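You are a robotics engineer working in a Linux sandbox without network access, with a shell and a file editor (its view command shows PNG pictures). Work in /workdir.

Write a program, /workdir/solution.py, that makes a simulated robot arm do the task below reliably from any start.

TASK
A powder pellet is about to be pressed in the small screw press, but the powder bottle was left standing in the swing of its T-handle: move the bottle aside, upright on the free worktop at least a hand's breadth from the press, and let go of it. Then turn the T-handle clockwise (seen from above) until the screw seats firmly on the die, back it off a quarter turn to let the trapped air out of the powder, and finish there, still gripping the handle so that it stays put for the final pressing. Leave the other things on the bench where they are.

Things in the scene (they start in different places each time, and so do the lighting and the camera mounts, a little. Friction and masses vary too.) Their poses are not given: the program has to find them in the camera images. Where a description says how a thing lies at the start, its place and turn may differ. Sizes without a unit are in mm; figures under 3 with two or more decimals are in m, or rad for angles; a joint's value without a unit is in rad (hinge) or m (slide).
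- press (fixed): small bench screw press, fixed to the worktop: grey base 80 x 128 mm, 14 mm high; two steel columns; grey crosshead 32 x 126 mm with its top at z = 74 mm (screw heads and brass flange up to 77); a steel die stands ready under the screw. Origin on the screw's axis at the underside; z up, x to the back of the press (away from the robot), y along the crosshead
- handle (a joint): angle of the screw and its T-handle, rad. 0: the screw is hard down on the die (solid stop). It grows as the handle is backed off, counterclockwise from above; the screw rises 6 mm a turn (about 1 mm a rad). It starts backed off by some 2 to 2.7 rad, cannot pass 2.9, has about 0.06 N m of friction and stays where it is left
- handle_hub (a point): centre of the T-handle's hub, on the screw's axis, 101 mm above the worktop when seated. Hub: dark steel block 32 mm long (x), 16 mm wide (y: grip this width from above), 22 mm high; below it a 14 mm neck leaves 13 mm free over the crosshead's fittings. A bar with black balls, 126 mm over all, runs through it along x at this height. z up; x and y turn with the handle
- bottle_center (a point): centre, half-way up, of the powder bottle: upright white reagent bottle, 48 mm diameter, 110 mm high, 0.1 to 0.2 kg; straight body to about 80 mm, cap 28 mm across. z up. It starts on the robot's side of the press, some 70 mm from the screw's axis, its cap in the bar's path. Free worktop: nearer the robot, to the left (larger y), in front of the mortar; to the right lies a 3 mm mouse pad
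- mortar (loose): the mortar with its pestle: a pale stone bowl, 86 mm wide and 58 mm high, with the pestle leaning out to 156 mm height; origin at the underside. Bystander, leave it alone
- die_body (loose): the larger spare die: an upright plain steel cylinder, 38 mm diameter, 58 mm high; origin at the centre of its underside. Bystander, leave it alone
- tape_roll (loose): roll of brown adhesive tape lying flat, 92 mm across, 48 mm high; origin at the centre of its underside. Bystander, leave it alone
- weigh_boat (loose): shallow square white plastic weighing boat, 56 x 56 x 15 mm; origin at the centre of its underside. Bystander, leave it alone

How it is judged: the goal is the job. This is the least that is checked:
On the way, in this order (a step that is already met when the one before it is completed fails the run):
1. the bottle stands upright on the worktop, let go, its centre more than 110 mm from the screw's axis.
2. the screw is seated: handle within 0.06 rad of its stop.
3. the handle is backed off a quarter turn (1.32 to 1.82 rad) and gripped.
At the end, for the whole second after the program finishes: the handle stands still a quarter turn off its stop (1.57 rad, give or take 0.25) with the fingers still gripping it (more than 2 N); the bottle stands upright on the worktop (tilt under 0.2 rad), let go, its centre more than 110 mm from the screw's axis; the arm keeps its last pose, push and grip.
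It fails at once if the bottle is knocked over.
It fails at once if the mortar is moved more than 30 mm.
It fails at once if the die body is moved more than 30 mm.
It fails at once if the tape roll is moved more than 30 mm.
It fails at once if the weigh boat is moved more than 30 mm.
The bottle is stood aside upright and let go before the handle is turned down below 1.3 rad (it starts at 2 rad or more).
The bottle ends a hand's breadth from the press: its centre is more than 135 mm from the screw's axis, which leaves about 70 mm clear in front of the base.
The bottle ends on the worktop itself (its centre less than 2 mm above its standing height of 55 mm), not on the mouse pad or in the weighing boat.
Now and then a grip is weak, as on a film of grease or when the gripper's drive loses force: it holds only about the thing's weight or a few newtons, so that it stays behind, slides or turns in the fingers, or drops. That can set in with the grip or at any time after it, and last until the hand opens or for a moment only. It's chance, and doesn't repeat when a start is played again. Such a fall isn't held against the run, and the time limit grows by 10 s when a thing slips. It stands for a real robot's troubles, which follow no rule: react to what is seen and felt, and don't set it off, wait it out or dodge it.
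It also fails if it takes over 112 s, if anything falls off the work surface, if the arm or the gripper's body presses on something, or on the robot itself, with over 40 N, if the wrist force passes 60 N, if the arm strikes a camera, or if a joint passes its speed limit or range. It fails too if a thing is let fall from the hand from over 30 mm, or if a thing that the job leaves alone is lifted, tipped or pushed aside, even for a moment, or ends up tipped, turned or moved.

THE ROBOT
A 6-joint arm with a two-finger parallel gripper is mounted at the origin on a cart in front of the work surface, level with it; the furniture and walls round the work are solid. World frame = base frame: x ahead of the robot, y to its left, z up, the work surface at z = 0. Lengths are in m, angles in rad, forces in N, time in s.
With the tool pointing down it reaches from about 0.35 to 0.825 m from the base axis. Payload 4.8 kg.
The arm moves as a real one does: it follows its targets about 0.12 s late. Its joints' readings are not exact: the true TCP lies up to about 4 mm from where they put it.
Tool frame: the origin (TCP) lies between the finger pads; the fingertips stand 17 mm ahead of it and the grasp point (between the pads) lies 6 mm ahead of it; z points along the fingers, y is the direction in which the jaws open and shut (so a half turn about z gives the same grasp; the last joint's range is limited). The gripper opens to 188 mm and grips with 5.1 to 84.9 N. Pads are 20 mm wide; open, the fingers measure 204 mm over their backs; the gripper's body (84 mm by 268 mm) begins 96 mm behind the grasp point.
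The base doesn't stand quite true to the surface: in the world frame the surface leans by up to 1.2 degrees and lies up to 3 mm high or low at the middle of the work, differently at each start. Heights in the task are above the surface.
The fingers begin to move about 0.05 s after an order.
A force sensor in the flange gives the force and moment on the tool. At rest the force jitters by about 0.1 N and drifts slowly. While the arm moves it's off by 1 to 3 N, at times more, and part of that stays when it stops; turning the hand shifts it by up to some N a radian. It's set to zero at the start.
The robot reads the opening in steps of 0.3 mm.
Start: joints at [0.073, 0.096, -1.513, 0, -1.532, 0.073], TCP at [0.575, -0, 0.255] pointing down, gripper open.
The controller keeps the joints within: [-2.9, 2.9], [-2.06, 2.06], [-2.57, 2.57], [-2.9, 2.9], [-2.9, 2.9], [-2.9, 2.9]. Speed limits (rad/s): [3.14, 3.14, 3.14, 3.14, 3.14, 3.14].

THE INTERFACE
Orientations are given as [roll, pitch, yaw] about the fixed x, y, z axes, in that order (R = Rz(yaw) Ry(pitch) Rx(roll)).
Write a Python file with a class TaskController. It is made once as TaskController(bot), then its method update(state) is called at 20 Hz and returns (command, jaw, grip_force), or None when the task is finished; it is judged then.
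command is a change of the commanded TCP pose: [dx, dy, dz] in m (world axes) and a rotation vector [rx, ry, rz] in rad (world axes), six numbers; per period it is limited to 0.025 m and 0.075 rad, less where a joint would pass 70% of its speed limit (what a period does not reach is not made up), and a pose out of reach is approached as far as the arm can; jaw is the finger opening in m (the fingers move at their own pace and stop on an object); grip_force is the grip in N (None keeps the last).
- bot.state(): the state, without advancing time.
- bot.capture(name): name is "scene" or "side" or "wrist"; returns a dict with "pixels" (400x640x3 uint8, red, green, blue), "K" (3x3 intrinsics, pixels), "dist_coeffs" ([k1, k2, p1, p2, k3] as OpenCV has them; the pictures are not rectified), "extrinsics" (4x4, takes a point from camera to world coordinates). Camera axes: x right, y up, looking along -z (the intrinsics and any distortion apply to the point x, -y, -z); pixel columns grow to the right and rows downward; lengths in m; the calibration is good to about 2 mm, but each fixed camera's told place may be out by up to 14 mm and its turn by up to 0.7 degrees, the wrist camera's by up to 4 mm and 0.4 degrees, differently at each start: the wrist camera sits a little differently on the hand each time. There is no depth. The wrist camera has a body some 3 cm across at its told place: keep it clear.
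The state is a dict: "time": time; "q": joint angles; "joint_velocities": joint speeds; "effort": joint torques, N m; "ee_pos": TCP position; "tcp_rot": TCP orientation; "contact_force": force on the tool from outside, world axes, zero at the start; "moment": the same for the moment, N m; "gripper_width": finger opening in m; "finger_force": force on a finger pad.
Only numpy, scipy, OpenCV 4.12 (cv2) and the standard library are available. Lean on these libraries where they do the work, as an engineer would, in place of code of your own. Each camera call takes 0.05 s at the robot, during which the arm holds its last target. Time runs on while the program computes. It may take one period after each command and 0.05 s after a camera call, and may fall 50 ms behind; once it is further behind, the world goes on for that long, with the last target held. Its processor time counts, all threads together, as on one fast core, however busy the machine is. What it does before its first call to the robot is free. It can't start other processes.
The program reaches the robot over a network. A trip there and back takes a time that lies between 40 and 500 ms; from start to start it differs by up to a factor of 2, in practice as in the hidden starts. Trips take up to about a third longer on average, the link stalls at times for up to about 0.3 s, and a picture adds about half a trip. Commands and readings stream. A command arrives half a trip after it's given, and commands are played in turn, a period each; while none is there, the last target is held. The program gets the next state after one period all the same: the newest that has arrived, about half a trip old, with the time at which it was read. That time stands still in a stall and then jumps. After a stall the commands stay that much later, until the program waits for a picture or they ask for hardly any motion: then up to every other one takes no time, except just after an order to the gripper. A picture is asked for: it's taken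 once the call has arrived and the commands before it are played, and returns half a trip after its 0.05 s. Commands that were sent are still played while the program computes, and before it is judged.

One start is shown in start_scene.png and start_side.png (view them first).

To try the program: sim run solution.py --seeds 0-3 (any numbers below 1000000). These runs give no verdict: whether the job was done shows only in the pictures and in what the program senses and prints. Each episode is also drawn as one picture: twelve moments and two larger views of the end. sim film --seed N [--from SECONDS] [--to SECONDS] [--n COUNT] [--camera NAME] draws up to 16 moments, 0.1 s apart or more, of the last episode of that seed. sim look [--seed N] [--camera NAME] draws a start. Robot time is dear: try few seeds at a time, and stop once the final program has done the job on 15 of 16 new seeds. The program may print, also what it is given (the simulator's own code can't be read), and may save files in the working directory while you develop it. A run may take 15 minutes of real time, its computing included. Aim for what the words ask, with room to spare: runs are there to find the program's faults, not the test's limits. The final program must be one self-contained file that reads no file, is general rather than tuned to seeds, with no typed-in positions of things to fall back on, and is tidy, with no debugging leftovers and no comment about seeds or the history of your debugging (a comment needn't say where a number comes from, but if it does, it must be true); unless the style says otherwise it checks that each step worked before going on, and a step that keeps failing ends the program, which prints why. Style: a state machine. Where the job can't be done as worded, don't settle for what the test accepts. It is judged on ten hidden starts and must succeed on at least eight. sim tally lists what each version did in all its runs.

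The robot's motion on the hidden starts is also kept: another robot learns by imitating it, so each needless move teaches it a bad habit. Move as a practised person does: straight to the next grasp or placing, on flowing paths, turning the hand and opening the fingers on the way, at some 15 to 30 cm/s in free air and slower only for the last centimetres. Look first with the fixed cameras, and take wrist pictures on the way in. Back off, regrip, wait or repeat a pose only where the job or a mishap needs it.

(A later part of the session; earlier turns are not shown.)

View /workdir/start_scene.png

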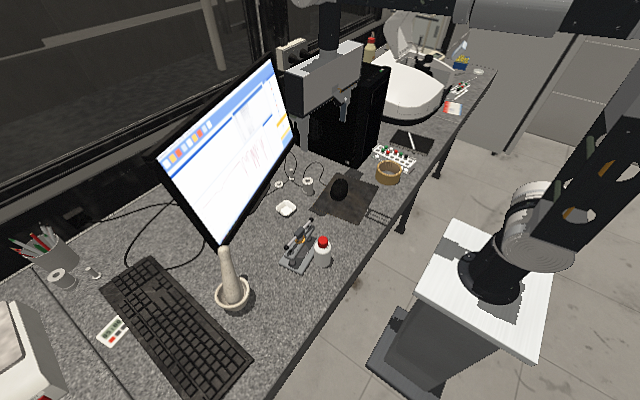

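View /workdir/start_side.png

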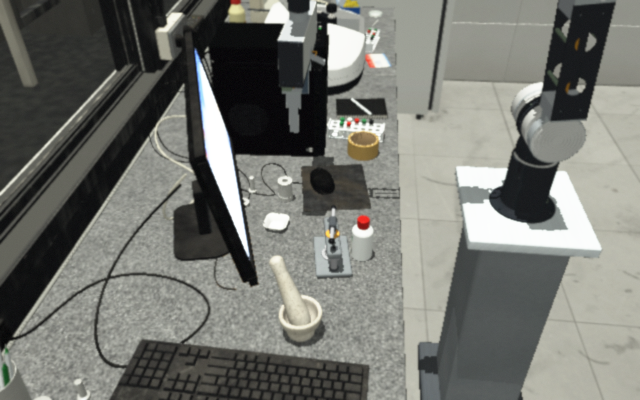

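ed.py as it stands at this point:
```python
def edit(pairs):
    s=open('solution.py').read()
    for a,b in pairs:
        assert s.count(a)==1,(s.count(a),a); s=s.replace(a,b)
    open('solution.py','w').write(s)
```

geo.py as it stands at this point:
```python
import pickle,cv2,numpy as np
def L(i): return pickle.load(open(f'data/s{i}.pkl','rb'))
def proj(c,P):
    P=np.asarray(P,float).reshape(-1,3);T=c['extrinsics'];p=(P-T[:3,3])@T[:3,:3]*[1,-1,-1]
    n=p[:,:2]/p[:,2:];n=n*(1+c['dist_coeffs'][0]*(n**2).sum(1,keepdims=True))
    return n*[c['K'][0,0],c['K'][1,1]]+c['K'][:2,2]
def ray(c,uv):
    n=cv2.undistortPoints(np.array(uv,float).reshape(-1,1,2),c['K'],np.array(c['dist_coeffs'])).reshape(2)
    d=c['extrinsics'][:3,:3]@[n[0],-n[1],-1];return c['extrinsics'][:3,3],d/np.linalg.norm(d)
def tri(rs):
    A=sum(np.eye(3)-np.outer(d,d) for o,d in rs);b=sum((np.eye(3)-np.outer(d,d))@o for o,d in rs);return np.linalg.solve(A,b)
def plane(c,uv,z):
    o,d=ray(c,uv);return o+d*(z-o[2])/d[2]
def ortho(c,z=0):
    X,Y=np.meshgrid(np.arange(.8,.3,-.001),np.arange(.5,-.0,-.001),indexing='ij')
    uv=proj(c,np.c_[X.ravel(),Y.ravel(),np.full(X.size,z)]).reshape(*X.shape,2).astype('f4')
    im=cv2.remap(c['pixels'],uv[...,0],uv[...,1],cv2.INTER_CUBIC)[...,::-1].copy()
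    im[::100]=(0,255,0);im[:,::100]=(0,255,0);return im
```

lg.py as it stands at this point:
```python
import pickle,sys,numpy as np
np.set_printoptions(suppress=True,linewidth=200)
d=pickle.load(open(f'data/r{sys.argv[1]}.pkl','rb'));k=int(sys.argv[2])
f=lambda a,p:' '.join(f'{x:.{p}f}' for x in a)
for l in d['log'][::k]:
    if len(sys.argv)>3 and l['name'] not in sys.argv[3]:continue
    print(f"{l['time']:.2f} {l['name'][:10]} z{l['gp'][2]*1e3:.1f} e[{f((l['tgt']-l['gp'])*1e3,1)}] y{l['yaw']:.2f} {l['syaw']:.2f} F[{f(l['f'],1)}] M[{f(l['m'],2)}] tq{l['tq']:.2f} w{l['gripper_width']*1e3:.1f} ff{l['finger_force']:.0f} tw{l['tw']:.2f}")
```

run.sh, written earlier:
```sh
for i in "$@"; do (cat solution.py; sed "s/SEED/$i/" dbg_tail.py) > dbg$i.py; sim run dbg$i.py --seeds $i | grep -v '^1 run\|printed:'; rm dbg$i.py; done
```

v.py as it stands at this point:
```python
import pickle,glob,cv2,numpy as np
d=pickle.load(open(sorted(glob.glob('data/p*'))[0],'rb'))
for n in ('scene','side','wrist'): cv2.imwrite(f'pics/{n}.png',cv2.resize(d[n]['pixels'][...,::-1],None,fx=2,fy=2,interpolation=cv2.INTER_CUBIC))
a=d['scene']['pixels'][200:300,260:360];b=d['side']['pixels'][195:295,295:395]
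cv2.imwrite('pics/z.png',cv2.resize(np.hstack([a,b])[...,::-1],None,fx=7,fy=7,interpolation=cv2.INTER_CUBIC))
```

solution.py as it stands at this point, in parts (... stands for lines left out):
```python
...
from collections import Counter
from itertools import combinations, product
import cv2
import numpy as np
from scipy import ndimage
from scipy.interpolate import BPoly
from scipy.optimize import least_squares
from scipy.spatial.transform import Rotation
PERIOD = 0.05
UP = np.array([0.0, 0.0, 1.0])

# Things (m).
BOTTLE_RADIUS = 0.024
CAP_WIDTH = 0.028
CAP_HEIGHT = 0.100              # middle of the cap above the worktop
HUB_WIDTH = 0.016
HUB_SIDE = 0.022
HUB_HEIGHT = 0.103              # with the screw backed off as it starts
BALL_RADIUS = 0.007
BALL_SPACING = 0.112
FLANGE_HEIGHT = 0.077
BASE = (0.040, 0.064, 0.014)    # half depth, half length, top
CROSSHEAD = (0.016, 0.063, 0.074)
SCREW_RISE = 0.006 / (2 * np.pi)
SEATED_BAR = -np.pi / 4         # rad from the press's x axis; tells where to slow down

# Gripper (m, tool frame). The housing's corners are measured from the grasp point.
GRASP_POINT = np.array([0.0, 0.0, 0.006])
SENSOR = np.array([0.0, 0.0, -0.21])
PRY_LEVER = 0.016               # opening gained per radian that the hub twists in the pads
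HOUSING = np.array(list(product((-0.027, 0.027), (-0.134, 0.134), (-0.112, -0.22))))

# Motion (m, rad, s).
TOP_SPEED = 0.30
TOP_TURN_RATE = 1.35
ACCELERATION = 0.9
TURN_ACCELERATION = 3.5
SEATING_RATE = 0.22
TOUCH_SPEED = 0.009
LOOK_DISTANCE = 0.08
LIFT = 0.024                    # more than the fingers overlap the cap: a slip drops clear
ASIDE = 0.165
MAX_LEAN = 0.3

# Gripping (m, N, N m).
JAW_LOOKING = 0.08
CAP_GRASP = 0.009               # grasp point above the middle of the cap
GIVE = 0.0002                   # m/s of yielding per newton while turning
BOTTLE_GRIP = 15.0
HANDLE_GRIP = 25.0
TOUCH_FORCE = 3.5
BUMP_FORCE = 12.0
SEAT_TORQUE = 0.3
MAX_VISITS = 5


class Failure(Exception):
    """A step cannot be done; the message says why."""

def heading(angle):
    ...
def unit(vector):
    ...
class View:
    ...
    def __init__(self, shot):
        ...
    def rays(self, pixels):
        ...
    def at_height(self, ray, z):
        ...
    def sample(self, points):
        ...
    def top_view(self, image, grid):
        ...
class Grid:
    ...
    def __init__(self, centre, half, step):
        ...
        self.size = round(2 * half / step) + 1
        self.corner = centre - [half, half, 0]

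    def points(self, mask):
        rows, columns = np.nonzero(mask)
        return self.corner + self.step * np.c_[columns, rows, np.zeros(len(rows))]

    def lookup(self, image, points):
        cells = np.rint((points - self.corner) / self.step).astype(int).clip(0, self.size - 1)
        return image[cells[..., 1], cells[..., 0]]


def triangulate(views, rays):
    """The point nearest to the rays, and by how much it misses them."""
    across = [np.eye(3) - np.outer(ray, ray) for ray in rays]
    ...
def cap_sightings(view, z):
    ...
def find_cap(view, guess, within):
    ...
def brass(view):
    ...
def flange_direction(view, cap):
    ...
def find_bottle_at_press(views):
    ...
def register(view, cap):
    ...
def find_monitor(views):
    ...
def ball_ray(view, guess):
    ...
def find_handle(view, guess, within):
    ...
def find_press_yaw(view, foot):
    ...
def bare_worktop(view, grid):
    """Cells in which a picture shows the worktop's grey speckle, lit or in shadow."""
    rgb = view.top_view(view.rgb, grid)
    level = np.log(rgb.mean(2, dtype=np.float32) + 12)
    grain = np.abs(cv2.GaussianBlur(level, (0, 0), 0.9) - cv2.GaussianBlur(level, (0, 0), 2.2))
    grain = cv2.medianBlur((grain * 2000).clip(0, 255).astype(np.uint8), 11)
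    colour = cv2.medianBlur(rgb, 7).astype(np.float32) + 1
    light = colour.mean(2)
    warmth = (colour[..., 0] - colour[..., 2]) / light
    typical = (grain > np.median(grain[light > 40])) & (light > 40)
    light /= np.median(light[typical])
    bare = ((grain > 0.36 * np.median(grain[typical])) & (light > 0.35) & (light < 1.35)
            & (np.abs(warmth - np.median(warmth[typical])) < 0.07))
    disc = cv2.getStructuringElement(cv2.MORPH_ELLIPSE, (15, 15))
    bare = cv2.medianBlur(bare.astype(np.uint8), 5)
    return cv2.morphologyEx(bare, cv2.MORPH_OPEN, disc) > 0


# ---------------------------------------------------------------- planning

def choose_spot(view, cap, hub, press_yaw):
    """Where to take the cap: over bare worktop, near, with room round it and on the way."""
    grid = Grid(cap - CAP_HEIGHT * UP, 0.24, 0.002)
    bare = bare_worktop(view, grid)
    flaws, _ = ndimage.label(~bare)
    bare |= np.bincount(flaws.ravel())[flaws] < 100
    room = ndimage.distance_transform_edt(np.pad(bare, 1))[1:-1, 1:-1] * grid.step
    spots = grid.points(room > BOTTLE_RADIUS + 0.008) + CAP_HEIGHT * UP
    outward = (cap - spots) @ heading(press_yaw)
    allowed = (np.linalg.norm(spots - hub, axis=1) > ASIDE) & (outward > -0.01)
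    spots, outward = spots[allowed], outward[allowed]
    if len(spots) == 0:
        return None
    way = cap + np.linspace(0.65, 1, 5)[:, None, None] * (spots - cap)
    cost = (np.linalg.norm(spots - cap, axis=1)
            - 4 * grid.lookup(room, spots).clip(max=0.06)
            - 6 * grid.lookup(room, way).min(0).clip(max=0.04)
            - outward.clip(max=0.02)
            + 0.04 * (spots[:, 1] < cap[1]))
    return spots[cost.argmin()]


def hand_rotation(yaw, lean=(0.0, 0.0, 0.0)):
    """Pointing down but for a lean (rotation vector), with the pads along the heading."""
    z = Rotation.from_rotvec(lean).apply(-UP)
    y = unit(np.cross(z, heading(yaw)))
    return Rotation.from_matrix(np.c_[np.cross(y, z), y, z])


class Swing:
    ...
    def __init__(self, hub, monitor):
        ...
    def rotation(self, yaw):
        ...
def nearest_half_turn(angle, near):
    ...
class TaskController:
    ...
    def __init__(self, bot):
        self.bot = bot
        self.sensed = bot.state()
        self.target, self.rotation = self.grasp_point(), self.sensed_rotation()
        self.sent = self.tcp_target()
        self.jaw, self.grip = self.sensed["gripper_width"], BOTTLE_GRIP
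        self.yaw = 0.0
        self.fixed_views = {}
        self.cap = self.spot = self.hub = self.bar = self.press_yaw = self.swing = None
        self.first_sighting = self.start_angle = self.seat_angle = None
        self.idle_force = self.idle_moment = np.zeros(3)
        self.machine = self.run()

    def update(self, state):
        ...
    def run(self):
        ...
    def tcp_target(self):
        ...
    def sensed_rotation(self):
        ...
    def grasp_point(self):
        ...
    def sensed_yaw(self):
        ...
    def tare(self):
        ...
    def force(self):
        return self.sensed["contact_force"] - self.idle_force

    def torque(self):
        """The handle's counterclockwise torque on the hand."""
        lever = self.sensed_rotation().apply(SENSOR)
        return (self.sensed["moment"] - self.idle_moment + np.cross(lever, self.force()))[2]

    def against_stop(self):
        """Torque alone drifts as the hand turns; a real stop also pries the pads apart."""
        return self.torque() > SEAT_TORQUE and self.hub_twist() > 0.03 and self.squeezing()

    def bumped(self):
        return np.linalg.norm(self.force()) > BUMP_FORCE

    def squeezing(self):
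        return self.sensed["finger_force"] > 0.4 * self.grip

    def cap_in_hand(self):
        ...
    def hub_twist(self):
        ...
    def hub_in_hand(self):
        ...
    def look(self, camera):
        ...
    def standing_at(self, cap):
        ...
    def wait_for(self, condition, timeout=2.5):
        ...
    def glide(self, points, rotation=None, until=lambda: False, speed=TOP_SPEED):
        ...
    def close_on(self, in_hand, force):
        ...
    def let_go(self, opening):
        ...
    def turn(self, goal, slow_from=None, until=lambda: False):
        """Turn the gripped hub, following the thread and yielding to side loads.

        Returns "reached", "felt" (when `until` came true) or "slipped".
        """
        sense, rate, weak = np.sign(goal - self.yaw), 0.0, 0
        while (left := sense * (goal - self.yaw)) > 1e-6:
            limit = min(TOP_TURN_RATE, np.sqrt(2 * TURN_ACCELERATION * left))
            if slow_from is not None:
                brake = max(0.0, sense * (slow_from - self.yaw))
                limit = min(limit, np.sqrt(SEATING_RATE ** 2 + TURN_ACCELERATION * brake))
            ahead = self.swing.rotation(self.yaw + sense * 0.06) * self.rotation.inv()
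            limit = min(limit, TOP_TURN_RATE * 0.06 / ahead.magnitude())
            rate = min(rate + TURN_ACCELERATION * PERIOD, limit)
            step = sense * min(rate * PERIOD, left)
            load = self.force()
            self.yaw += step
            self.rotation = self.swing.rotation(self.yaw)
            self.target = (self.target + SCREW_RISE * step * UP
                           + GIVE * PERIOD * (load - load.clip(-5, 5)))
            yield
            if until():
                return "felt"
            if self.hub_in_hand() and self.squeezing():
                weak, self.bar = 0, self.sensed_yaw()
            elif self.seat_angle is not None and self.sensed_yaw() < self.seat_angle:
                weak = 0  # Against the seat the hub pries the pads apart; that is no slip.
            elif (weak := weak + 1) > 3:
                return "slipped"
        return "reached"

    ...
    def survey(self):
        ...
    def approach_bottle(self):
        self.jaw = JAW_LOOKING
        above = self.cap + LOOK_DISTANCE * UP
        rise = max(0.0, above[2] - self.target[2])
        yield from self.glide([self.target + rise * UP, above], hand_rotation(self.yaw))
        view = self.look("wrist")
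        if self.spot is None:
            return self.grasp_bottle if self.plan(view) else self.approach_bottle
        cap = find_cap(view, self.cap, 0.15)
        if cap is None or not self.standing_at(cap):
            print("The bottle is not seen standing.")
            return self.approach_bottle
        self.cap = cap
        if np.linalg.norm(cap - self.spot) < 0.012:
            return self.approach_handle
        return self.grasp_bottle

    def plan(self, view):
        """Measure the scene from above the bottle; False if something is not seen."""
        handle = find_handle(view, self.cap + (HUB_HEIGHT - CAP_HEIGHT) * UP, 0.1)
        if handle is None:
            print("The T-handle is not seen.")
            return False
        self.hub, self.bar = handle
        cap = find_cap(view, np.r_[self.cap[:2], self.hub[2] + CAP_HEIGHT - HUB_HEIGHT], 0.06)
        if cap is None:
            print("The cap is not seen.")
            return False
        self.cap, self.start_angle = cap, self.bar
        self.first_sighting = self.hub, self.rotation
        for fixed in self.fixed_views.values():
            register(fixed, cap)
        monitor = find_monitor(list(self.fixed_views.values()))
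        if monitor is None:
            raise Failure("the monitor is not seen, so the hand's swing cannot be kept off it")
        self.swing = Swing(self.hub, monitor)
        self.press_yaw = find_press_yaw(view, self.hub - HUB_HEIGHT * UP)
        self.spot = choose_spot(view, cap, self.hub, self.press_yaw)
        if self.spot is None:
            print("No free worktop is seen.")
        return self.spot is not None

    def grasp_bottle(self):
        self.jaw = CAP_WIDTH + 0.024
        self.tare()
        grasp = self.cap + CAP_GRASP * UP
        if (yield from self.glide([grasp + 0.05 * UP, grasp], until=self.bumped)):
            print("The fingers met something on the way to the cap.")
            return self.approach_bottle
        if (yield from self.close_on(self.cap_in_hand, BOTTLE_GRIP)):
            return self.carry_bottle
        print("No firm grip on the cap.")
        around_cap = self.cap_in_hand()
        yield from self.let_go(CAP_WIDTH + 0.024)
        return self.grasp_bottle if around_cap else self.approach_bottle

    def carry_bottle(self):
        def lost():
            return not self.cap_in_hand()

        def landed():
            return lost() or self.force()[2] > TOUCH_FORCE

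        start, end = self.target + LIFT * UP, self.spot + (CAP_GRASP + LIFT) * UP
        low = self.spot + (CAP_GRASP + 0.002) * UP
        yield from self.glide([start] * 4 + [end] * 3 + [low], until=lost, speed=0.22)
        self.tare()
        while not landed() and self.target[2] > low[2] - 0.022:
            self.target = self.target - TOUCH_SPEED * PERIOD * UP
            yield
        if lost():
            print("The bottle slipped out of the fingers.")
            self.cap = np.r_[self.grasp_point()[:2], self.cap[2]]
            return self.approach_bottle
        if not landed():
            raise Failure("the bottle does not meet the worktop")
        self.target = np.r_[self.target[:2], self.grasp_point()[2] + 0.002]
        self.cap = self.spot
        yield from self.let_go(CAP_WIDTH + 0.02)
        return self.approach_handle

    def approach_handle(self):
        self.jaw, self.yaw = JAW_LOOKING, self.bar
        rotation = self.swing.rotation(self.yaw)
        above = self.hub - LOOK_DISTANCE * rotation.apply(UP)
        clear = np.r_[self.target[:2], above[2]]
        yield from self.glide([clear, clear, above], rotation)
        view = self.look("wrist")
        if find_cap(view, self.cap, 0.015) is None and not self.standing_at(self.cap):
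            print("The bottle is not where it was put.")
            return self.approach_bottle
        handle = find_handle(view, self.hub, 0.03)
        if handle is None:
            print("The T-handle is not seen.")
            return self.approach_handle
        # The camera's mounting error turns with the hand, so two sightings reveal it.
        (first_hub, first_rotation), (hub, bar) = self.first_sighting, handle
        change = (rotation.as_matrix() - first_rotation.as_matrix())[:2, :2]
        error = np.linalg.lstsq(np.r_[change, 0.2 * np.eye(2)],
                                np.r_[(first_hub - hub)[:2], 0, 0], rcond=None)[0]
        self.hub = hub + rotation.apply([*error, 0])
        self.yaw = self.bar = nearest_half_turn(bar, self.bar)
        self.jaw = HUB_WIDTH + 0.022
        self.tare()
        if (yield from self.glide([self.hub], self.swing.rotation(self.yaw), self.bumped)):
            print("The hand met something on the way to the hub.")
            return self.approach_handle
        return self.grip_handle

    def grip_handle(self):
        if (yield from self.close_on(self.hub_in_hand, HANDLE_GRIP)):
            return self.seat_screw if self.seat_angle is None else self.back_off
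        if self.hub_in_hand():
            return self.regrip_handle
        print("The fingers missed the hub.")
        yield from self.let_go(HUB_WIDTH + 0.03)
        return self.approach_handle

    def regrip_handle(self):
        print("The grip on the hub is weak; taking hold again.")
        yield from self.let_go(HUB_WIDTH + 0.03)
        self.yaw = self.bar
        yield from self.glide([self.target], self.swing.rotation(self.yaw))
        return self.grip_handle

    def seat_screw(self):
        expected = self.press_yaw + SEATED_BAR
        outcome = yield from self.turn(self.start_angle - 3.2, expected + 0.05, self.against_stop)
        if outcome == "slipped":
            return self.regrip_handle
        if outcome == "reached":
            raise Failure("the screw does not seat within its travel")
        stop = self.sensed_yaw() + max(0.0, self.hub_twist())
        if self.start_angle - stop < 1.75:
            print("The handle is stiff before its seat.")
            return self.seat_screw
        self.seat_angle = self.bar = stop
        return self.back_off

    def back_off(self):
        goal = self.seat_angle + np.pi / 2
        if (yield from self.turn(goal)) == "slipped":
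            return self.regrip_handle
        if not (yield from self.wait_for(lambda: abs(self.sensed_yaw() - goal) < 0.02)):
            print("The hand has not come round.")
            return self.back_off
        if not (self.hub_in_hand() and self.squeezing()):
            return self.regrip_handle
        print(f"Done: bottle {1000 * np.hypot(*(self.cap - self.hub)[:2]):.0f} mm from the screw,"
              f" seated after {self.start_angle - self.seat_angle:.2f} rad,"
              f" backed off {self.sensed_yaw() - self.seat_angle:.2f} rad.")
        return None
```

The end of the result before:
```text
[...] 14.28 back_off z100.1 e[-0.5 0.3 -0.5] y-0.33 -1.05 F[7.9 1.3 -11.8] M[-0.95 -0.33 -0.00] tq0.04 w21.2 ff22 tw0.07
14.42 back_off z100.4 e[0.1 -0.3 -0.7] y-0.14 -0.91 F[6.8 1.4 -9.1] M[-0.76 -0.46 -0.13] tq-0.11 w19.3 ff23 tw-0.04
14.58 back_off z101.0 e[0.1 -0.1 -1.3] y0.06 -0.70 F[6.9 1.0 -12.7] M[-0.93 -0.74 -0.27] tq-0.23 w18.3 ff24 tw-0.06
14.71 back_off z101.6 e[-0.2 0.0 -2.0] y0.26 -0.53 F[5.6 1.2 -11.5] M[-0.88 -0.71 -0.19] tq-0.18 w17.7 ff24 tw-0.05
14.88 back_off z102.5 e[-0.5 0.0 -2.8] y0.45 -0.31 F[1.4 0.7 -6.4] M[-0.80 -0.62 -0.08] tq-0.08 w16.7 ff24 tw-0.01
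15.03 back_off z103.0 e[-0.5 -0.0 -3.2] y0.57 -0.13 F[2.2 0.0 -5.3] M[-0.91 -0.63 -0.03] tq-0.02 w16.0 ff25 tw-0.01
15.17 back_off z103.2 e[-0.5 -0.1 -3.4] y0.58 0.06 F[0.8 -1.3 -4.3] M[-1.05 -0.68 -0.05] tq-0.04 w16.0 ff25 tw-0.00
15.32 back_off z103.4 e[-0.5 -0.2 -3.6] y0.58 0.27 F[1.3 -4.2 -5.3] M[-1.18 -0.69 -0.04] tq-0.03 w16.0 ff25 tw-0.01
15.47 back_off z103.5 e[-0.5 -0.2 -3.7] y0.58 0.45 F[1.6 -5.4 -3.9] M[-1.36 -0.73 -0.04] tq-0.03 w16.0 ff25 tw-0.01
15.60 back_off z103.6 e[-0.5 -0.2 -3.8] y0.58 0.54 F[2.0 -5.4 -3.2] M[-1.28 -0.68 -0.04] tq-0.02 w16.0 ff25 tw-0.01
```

```bash
cd /workdir; python3 - <<'E'
from ed import edit
s=open('solution.py').read()
a=s[s.index("\n    def against_stop"):s.index("\n    def bumped")]
b=s[s.index("    def seat_screw"):s.index("    def back_off")]
edit([(a,""),(b,'''    def seat_screw(self):
        expected = self.press_yaw + SEATED_BAR
        history = []

        def seated():
            # The sensor drifts as the hand turns, so only a sudden rise of torque counts;
            # away from the expected angle the hub must pry the firm grip open as well.
            yaw, torque = self.sensed_yaw(), self.torque()
            history.append((yaw, torque))
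            before = next((t for y, t in reversed(history) if y > yaw + 0.08), history[0][1])
            sudden = torque - before > SEAT_TORQUE and yaw < expected + 0.12
            pried = torque > SEAT_TORQUE and self.hub_twist() > 0.1
            return self.squeezing() and (sudden or pried)

        outcome = yield from self.turn(self.start_angle - 3.2, expected + 0.05, seated)
        if outcome == "slipped":
            return self.regrip_handle
        if outcome == "reached":
            raise Failure("the screw does not seat within its travel")
        stop = self.sensed_yaw() + max(0.0, self.hub_twist())
        if self.start_angle - stop < 1.8:
            print("The handle is stiff before its seat.")
            return self.regrip_handle
        self.seat_angle = self.bar = stop
        return self.back_off

'''),
("HUB_SIDE = 0.022\n","HUB_SIDE = 0.017                # the flat of its side, between the rounded edges\n"),
("SEAT_TORQUE = 0.3","SEAT_TORQUE = 0.28"),
("CAP_GRASP = 0.009               # grasp point above the middle of the cap\n","CAP_GRASP = 0.007               # grasp point above the middle of the cap\nHUB_GRASP = -0.002              # and above the middle of the hub\n"),
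("        if (yield from self.glide([self.hub], self","        grasp = self.hub + HUB_GRASP * UP\n        if (yield from self.glide([grasp], self"),
("                weak, self.bar = 0, self.sensed_yaw()\n","                weak = 0\n                if self.hub_twist() < 0.05:\n                    self.bar = self.sensed_yaw()\n"),
("The grip on the hub is weak; taking hold again.","The hub is not firmly held; taking hold again."),
])
E
cat > rv.py <<'E'
from solution import *
import pickle,sys
from geo import proj
rows=[]
for i in sys.argv[1:]:
    d=pickle.load(open(f'data/r{i}.pkl','rb'));ws=[c for n,c in d['shots'] if n=='wrist'];v=View(ws[0])
    g=Grid(d['hub']-[.07,0,.103],.24,.002);b=bare_worktop(v,g);im=v.top_view(v.rgb,g)[...,::-1].copy();im[b,1]=200
    if d['spot'] is not None: cv2.circle(im,tuple(((d['spot']-g.corner)[:2]/.002).astype(int)),12,(0,0,255),1)
    o=[cv2.resize(im.transpose(1,0,2)[::-1,::-1],(320,320))]
    for w in(ws[0],ws[-1]):
        im=w['pixels'][...,::-1].copy()
        for u in proj(w,[d['hub']+k*.056*heading(d['start']) for k in(-1,0,1)]):cv2.circle(im,tuple(np.rint(u).astype(int)),2,(0,255,0),-1)
        o.append(im[:320])
    rows.append(np.hstack(o))
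    L=[l for l in d['log'] if l['name'] in('seat_screw','back_off','end')]
    if d['seat'] is not None:
        k=int(np.argmin([l['syaw'] for l in L]));fv=[View(c) for n,c in d['shots'][:2]];cap=find_cap(v,d['hub']-.003*UP,.1)
        for f in fv:register(f,cap)
        p,m=find_monitor(fv);q=np.array([.7,.25,.2]);n=np.array([.955,.296,0])
        print(i,'max tq %.2f overrun %.2f pry %.2f end w %.1f ff %.0f F %.0f mon %.3f hub.n %.3f'%(max(l['tq'] for l in L),d['seat']-L[k]['syaw'],L[k]['tw'],L[-1]['gripper_width']*1e3,L[-1]['finger_force'],np.linalg.norm(L[-1]['f']),q@n+(p-q)@m/(n@m),d['hub']@n))
cv2.imwrite('pics/z.png',np.vstack(rows))
E
bash run.sh 2 4 9 11 63; python3 rv.py 2 4 9 11 63
```

View /workdir/pics/z.png

```text
seed 2: ran (16.19 s, 0.1 s of it while the program computed)
  peaks (forces smoothed over 0.04 s; joint_speed as a share of its limit): {'wrist_N': 15.09, 'joint_speed': 0.55}
    Done: bottle 165 mm from the screw, seated after 2.18 rad, backed off 1.55 rad.
    hub [0.4266 0.3012 0.1042] end-hub [0.     0.     0.0011] spot [0.359 0.451 0.101] py 0.00 seat-py -0.766 lean 0.00
seed 2 drawn, picture: /workdir/pics/film_17_2.png
seed 4: ran (18.22 s)
  peaks (forces smoothed over 0.04 s; joint_speed as a share of its limit): {'wrist_N': 18.48, 'joint_speed': 0.55}
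    Done: bottle 189 mm from the screw, seated after 2.60 rad, backed off 1.55 rad.
    hub [0.4921 0.3432 0.1039] end-hub [-0.0017 -0.0001 -0.0004] spot [0.348 0.466 0.1  ] py -0.18 seat-py -0.767 lean 0.00
seed 4 drawn, picture: /workdir/pics/film_18_4.png
seed 9: ran (16.62 s, 0.05 s of it while the program computed)
  peaks (forces smoothed over 0.04 s; joint_speed as a share of its limit): {'wrist_N': 20.5, 'joint_speed': 0.48}
    Done: bottle 164 mm from the screw, seated after 2.00 rad, backed off 1.55 rad.
    hub [0.5686 0.206  0.1023] end-hub [-0.0013 -0.0004  0.0005] spot [0.419 0.273 0.099] py 0.46 seat-py -0.757 lean 0.04
seed 9 drawn, picture: /workdir/pics/film_19_9.png
seed 11: ran (18.48 s, 0.05 s of it while the program computed)
  peaks (forces smoothed over 0.04 s; joint_speed as a share of its limit): {'wrist_N': 21.54, 'joint_speed': 0.49}
    Done: bottle 197 mm from the screw, seated after 2.63 rad, backed off 1.56 rad.
    hub [0.5768 0.144  0.1045] end-hub [ 0.      0.     -0.0013] spot [0.38  0.163 0.098] py -0.66 seat-py -0.746 lean 0.00
seed 11 drawn, picture: /workdir/pics/film_20_11.png
seed 63: ran (17.87 s, 0.06 s of it while the program computed)
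  peaks (forces smoothed over 0.04 s; joint_speed as a share of its limit): {'wrist_N': 19.62, 'joint_speed': 0.5}
    Done: bottle 166 mm from the screw, seated after 2.29 rad, backed off 1.55 rad.
    hub [0.5521 0.3272 0.1043] end-hub [-0.0008 -0.0001 -0.0009] spot [0.399 0.391 0.102] py 0.14 seat-py -0.783 lean 0.19
seed 63 drawn, picture: /workdir/pics/film_21_63.png
2 max tq 1.02 overrun 0.08 pry 0.06 end w 16.0 ff 25 F 8 mon 0.723 hub.n 0.497
4 max tq 0.93 overrun 0.10 pry 0.08 end w 16.0 ff 25 F 7 mon 0.730 hub.n 0.572
9 max tq 1.13 overrun 0.11 pry 0.08 end w 16.0 ff 25 F 6 mon 0.733 hub.n 0.604
11 max tq 0.93 overrun 0.12 pry 0.10 end w 16.0 ff 25 F 17 mon 0.723 hub.n 0.593
63 max tq 0.90 overrun 0.11 pry 0.08 end w 16.0 ff 25 F 6 mon 0.729 hub.n 0.624
```

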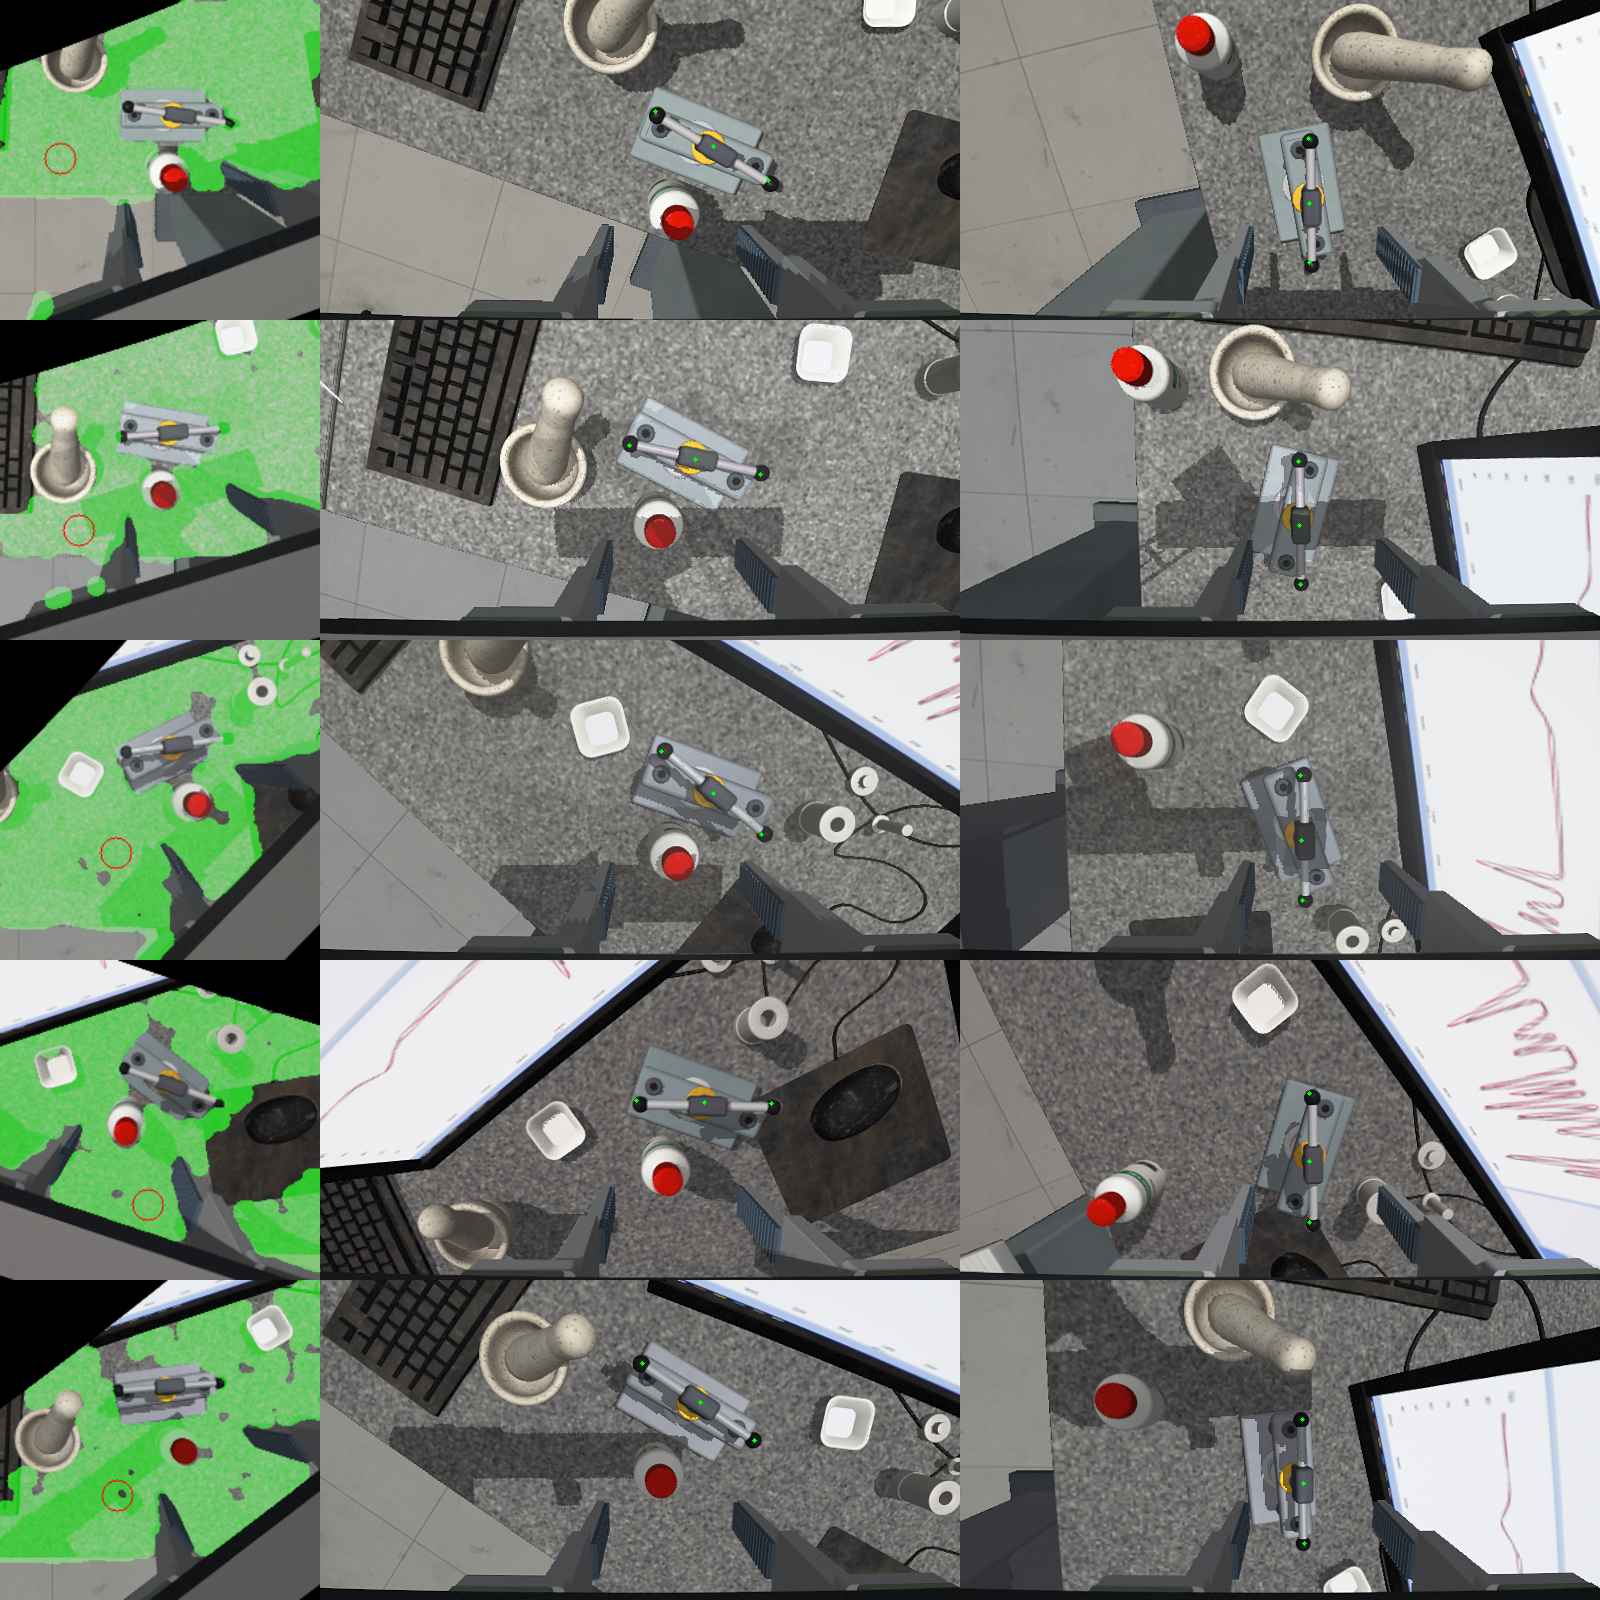

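```bash
cd /workdir; python3 - <<'E'
from ed import edit
s=open('solution.py').read()
cut=lambda a,b:s[s.index(a):s.index(b)]
edit([
(cut("def choose_spot","def hand_rotation"),'''def choose_spot(view, cap, hub, press_yaw, fingers):
    """Where to take the cap: over bare worktop, near, with room round it and on the way."""
    grid = Grid(cap - CAP_HEIGHT * UP, 0.24, 0.002)
    bare = bare_worktop(view, grid)
    # What the bottle and the fingers hide is no place to stand it, but does not bar the way.
    bottle = np.array([cap + 1.3 * BOTTLE_RADIUS * heading(angle) - drop * UP
                       for angle in np.linspace(0, 2 * np.pi, 12) for drop in (0, CAP_HEIGHT)])
    passable = bare.astype(np.uint8)
    for outline in (bottle, *fingers):
        hidden = grid.cells(view.at_height(outline - view.origin, grid.corner[2]))
        cv2.fillConvexPoly(passable, cv2.convexHull(hidden), 1)
    room, leeway = (ndimage.distance_transform_edt(np.pad(mask, 1))[1:-1, 1:-1] * grid.step
                    for mask in (bare, passable))

    spots = grid.points(room > BOTTLE_RADIUS + 0.008) + CAP_HEIGHT * UP
    outward = (cap - spots) @ heading(press_yaw)
    allowed = (np.linalg.norm(spots - hub, axis=1) > ASIDE) & (outward > -0.01)
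    spots, outward = spots[allowed], outward[allowed]
    if len(spots) == 0:
        return None
    way = cap + np.linspace(0.35, 1, 8)[:, None, None] * (spots - cap)
    cost = (np.linalg.norm(spots - cap, axis=1)
            - 4 * grid.lookup(room, spots).clip(max=0.055)
            - 8 * grid.lookup(leeway, way).min(0).clip(max=0.04)
            - outward.clip(max=0.02)
            + 0.04 * (spots[:, 1] < cap[1]))
    return spots[cost.argmin()]


'''),
('''    def lookup(self, image, points):
        cells = np.rint((points - self.corner) / self.step).astype(int).clip(0, self.size - 1)
''','''    def cells(self, points):
        return np.rint((points - self.corner)[..., :2] / self.step).astype(np.int32)

    def lookup(self, image, points):
        cells = self.cells(points).clip(0, self.size - 1)
'''),
("    return cv2.morphologyEx(bare, cv2.MORPH_OPEN, disc) > 0\n","""    bare = cv2.morphologyEx(bare, cv2.MORPH_OPEN, disc) > 0
    gaps, _ = ndimage.label(~bare)
    return bare | (np.bincount(gaps.ravel())[gaps] * grid.step ** 2 < 0.022 ** 2)
"""),
("The housing's corners are measured from the grasp point.","FINGER is measured from the pad, HOUSING from the grasp point."),
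("HOUSING = np","FINGER = np.array([(side * x, y, z) for side in (-1, 1) for x, y, z in (\n    (0.018, -0.008, 0.011), (0.018, 0.016, 0.011), (0.03, -0.008, -0.06), (0.03, 0.03, -0.06))])\nHOUSING = np"),
("        self.spot = choose_spot(view, cap, self.hub, self.press_yaw)\n","""        finger = FINGER + [0, JAW_LOOKING / 2, 0]
        fingers = [self.target + self.rotation.apply(finger * [1, side, 1]) for side in (-1, 1)]
        self.spot = choose_spot(view, cap, self.hub, press_yaw, fingers)
"""),
("        self.press_yaw = find_press_yaw(view, self.hub - HUB_HEIGHT * UP)\n","        press_yaw = find_press_yaw(view, self.hub - HUB_HEIGHT * UP)\n        self.expected_seat = press_yaw + SEATED_BAR\n"),
("self.bar = self.press_yaw = self.swing = None","self.bar = self.swing = None"),
("self.start_angle = self.seat_angle = None","self.start_angle = self.expected_seat = self.seat_angle = None"),
("        expected = self.press_yaw + SEATED_BAR\n        history = []\n","        expected, history = self.expected_seat, []\n"),
("            return self.grasp_bottle if self.plan(view)","            return self.reach_cap if self.plan(view)"),
("""            print("The bottle is not seen standing.")
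""","""            print("The bottle is not seen standing.")
            cap = find_cap(self.look("side"), self.cap, 0.15)
            self.cap = self.cap if cap is None else cap
"""),
("            return self.approach_handle\n        return self.grasp_bottle\n","            return self.approach_handle\n        return self.reach_cap\n"),
("    def grasp_bottle(self):","    def reach_cap(self):"),
("        if (yield from self.close_on(self.cap_in_hand","        return self.grip_cap\n\n    def grip_cap(self):\n        if (yield from self.close_on(self.cap_in_hand"),
("self.grasp_bottle if around_cap","self.grip_cap if around_cap"),
(cut("    def carry_bottle","    def approach_handle"),'''    def carry_bottle(self):
        start, end = self.target + LIFT * UP, self.spot + (CAP_GRASP + LIFT) * UP
        low = self.spot + (CAP_GRASP + 0.002) * UP

        def lost():
            return not self.cap_in_hand()

        def landed():
            nearly_down = self.grasp_point()[2] < low[2] + 0.008
            return self.force()[2] > (TOUCH_FORCE if nearly_down else BUMP_FORCE)

        yield from self.glide([start] * 4 + [end] * 3 + [low], until=lost, speed=CARRY_SPEED)
        self.tare()
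        while not (lost() or landed()):
            if self.target[2] < low[2] - 0.022:
                raise Failure("the bottle does not meet the worktop")
            self.target = self.target - TOUCH_SPEED * PERIOD * UP
            yield
        if lost():
            print("The bottle slipped out of the fingers.")
            self.cap = np.r_[self.grasp_point()[:2], self.cap[2]]
            return self.approach_bottle
        self.target = np.r_[low[:2], min(self.grasp_point()[2], low[2] + 0.003) + 0.002]
        self.cap = self.spot
        yield from self.let_go(CAP_WIDTH + 0.02)
        return self.approach_handle

'''),
("TOP_TURN_RATE = 1.35\n","CARRY_SPEED = 0.22\nTOP_TURN_RATE = 1.35\n"),
("        self.yaw = self.bar\n        yield from self.glide([self.target]","        # Closing squares the hub to the pads again, provided the hand is short of the seat.\n        self.yaw = max(self.yaw, self.expected_seat + 0.08)\n        yield from self.glide([self.target]"),
("                weak = 0\n                if self.hub_twist() < 0.05:\n                    self.bar = self.sensed_yaw()\n","                weak, self.bar = 0, self.sensed_yaw()\n"),
])
E
(cat solution.py; sed "s/SEED/12/" dbg_tail.py; cat <<'E'
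_C=TaskController
class TaskController(_C):
    n=Counter();weak=False;done=set()
    def update(s,st):
        r=super().update(st)
        if r is None:return r
        c,j,g=r;nm=s.log[-1]['name'];s.n[nm]+=1
        if nm=='carry_bottle' and 13<=s.n[nm]<17: j=.036
        if nm not in s.done and (nm=='seat_screw' and s.yaw<s.expected_seat+.06 or nm=='back_off' and s.n[nm]>12): s.done.add(nm);s.weak=True
        if j>0:s.weak=False
        if s.weak: j,g=.028,5.1
        return c,j,g
E
) > fault.py; sim run fault.py --seeds 12; python3 lg.py 12 5 seat_screw,regrip_handle,back_off; bash run.sh 39 16; python3 rv.py 12 39 16
```

View /workdir/pics/z.png

```text
seed 12: stopped at 17.94 s: the program stopped with an error, or used up its computing time (17.94 s, 0.07 s of it while the program computed)
  peaks (forces smoothed over 0.04 s; joint_speed as a share of its limit): {'wrist_N': 19.33, 'joint_speed': 0.18}
  printed:
    Traceback (most recent call last):
      File "/workdir/fault.py", line 748, in update
        r=super().update(st)
      File "/workdir/fault.py", line 741, in update
        _p.dump(dict(log=s.log,shots=s.bot.shots,hub=s.hub,spot=s.spot,py=s.press_yaw,start=s.start_angle,seat=s.seat_angle,leans=s.swing and s.swing.leans),open('data/r12.pkl','wb'))
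                                                                          ^^^^^^^^^^^
    AttributeError: 'TaskController' object has no attribute 'press_yaw'
    The bottle slipped out of the fingers.
    The bottle slipped out of the fingers.
    The bottle slipped out of the fingers.
    The bottle slipped out of the fingers.
    The bottle slipped out of the fingers.
    Stopped: the step approach_bottle keeps failing
seed 12 drawn, picture: /workdir/pics/film_22_12.png
1 run
seed 39: stopped at 17.31 s: the program stopped with an error, or used up its computing time (17.31 s, 0.07 s of it while the program computed)
  peaks (forces smoothed over 0.04 s; joint_speed as a share of its limit): {'wrist_N': 20.47, 'joint_speed': 0.55}
    Traceback (most recent call last):
      File "/workdir/dbg39.py", line 741, in update
        _p.dump(dict(log=s.log,shots=s.bot.shots,hub=s.hub,spot=s.spot,py=s.press_yaw,start=s.start_angle,seat=s.seat_angle,leans=s.swing and s.swing.leans),open('data/r39.pkl','wb'))
                                                                          ^^^^^^^^^^^
    AttributeError: 'TaskController' object has no attribute 'press_yaw'
    Done: bottle 164 mm from the screw, seated after 2.64 rad, backed off 1.55 rad.
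seed 39 drawn, picture: /workdir/pics/film_23_39.png
seed 16: stopped at 14.46 s: the program stopped with an error, or used up its computing time (14.46 s, 0.06 s of it while the program computed)
  peaks (forces smoothed over 0.04 s; joint_speed as a share of its limit): {'wrist_N': 19.32, 'joint_speed': 0.44}
    Traceback (most recent call last):
      File "/workdir/dbg16.py", line 741, in update
        _p.dump(dict(log=s.log,shots=s.bot.shots,hub=s.hub,spot=s.spot,py=s.press_yaw,start=s.start_angle,seat=s.seat_angle,leans=s.swing and s.swing.leans),open('data/r16.pkl','wb'))
                                                                          ^^^^^^^^^^^
    AttributeError: 'TaskController' object has no attribute 'press_yaw'
    Done: bottle 168 mm from the screw, seated after 2.01 rad, backed off 1.56 rad.
seed 16 drawn, picture: /workdir/pics/film_24_16.png
Traceback (most recent call last):
  File "/workdir/lg.py", line 3, in <module>
    d=pickle.load(open(f'data/r{sys.argv[1]}.pkl','rb'));k=int(sys.argv[2])
                  ~~~~^^^^^^^^^^^^^^^^^^^^^^^^^^^^^^^^^
FileNotFoundError: [Errno 2] No such file or directory: 'data/r12.pkl'
Traceback (most recent call last):
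  File "/workdir/rv.py", line 6, in <module>
    d=pickle.load(open(f'data/r{i}.pkl','rb'));ws=[c for n,c in d['shots'] if n=='wrist'];v=View(ws[0])
                  ~~~~^^^^^^^^^^^^^^^^^^^^^^^
FileNotFoundError: [Errno 2] No such file or directory: 'data/r12.pkl'
```

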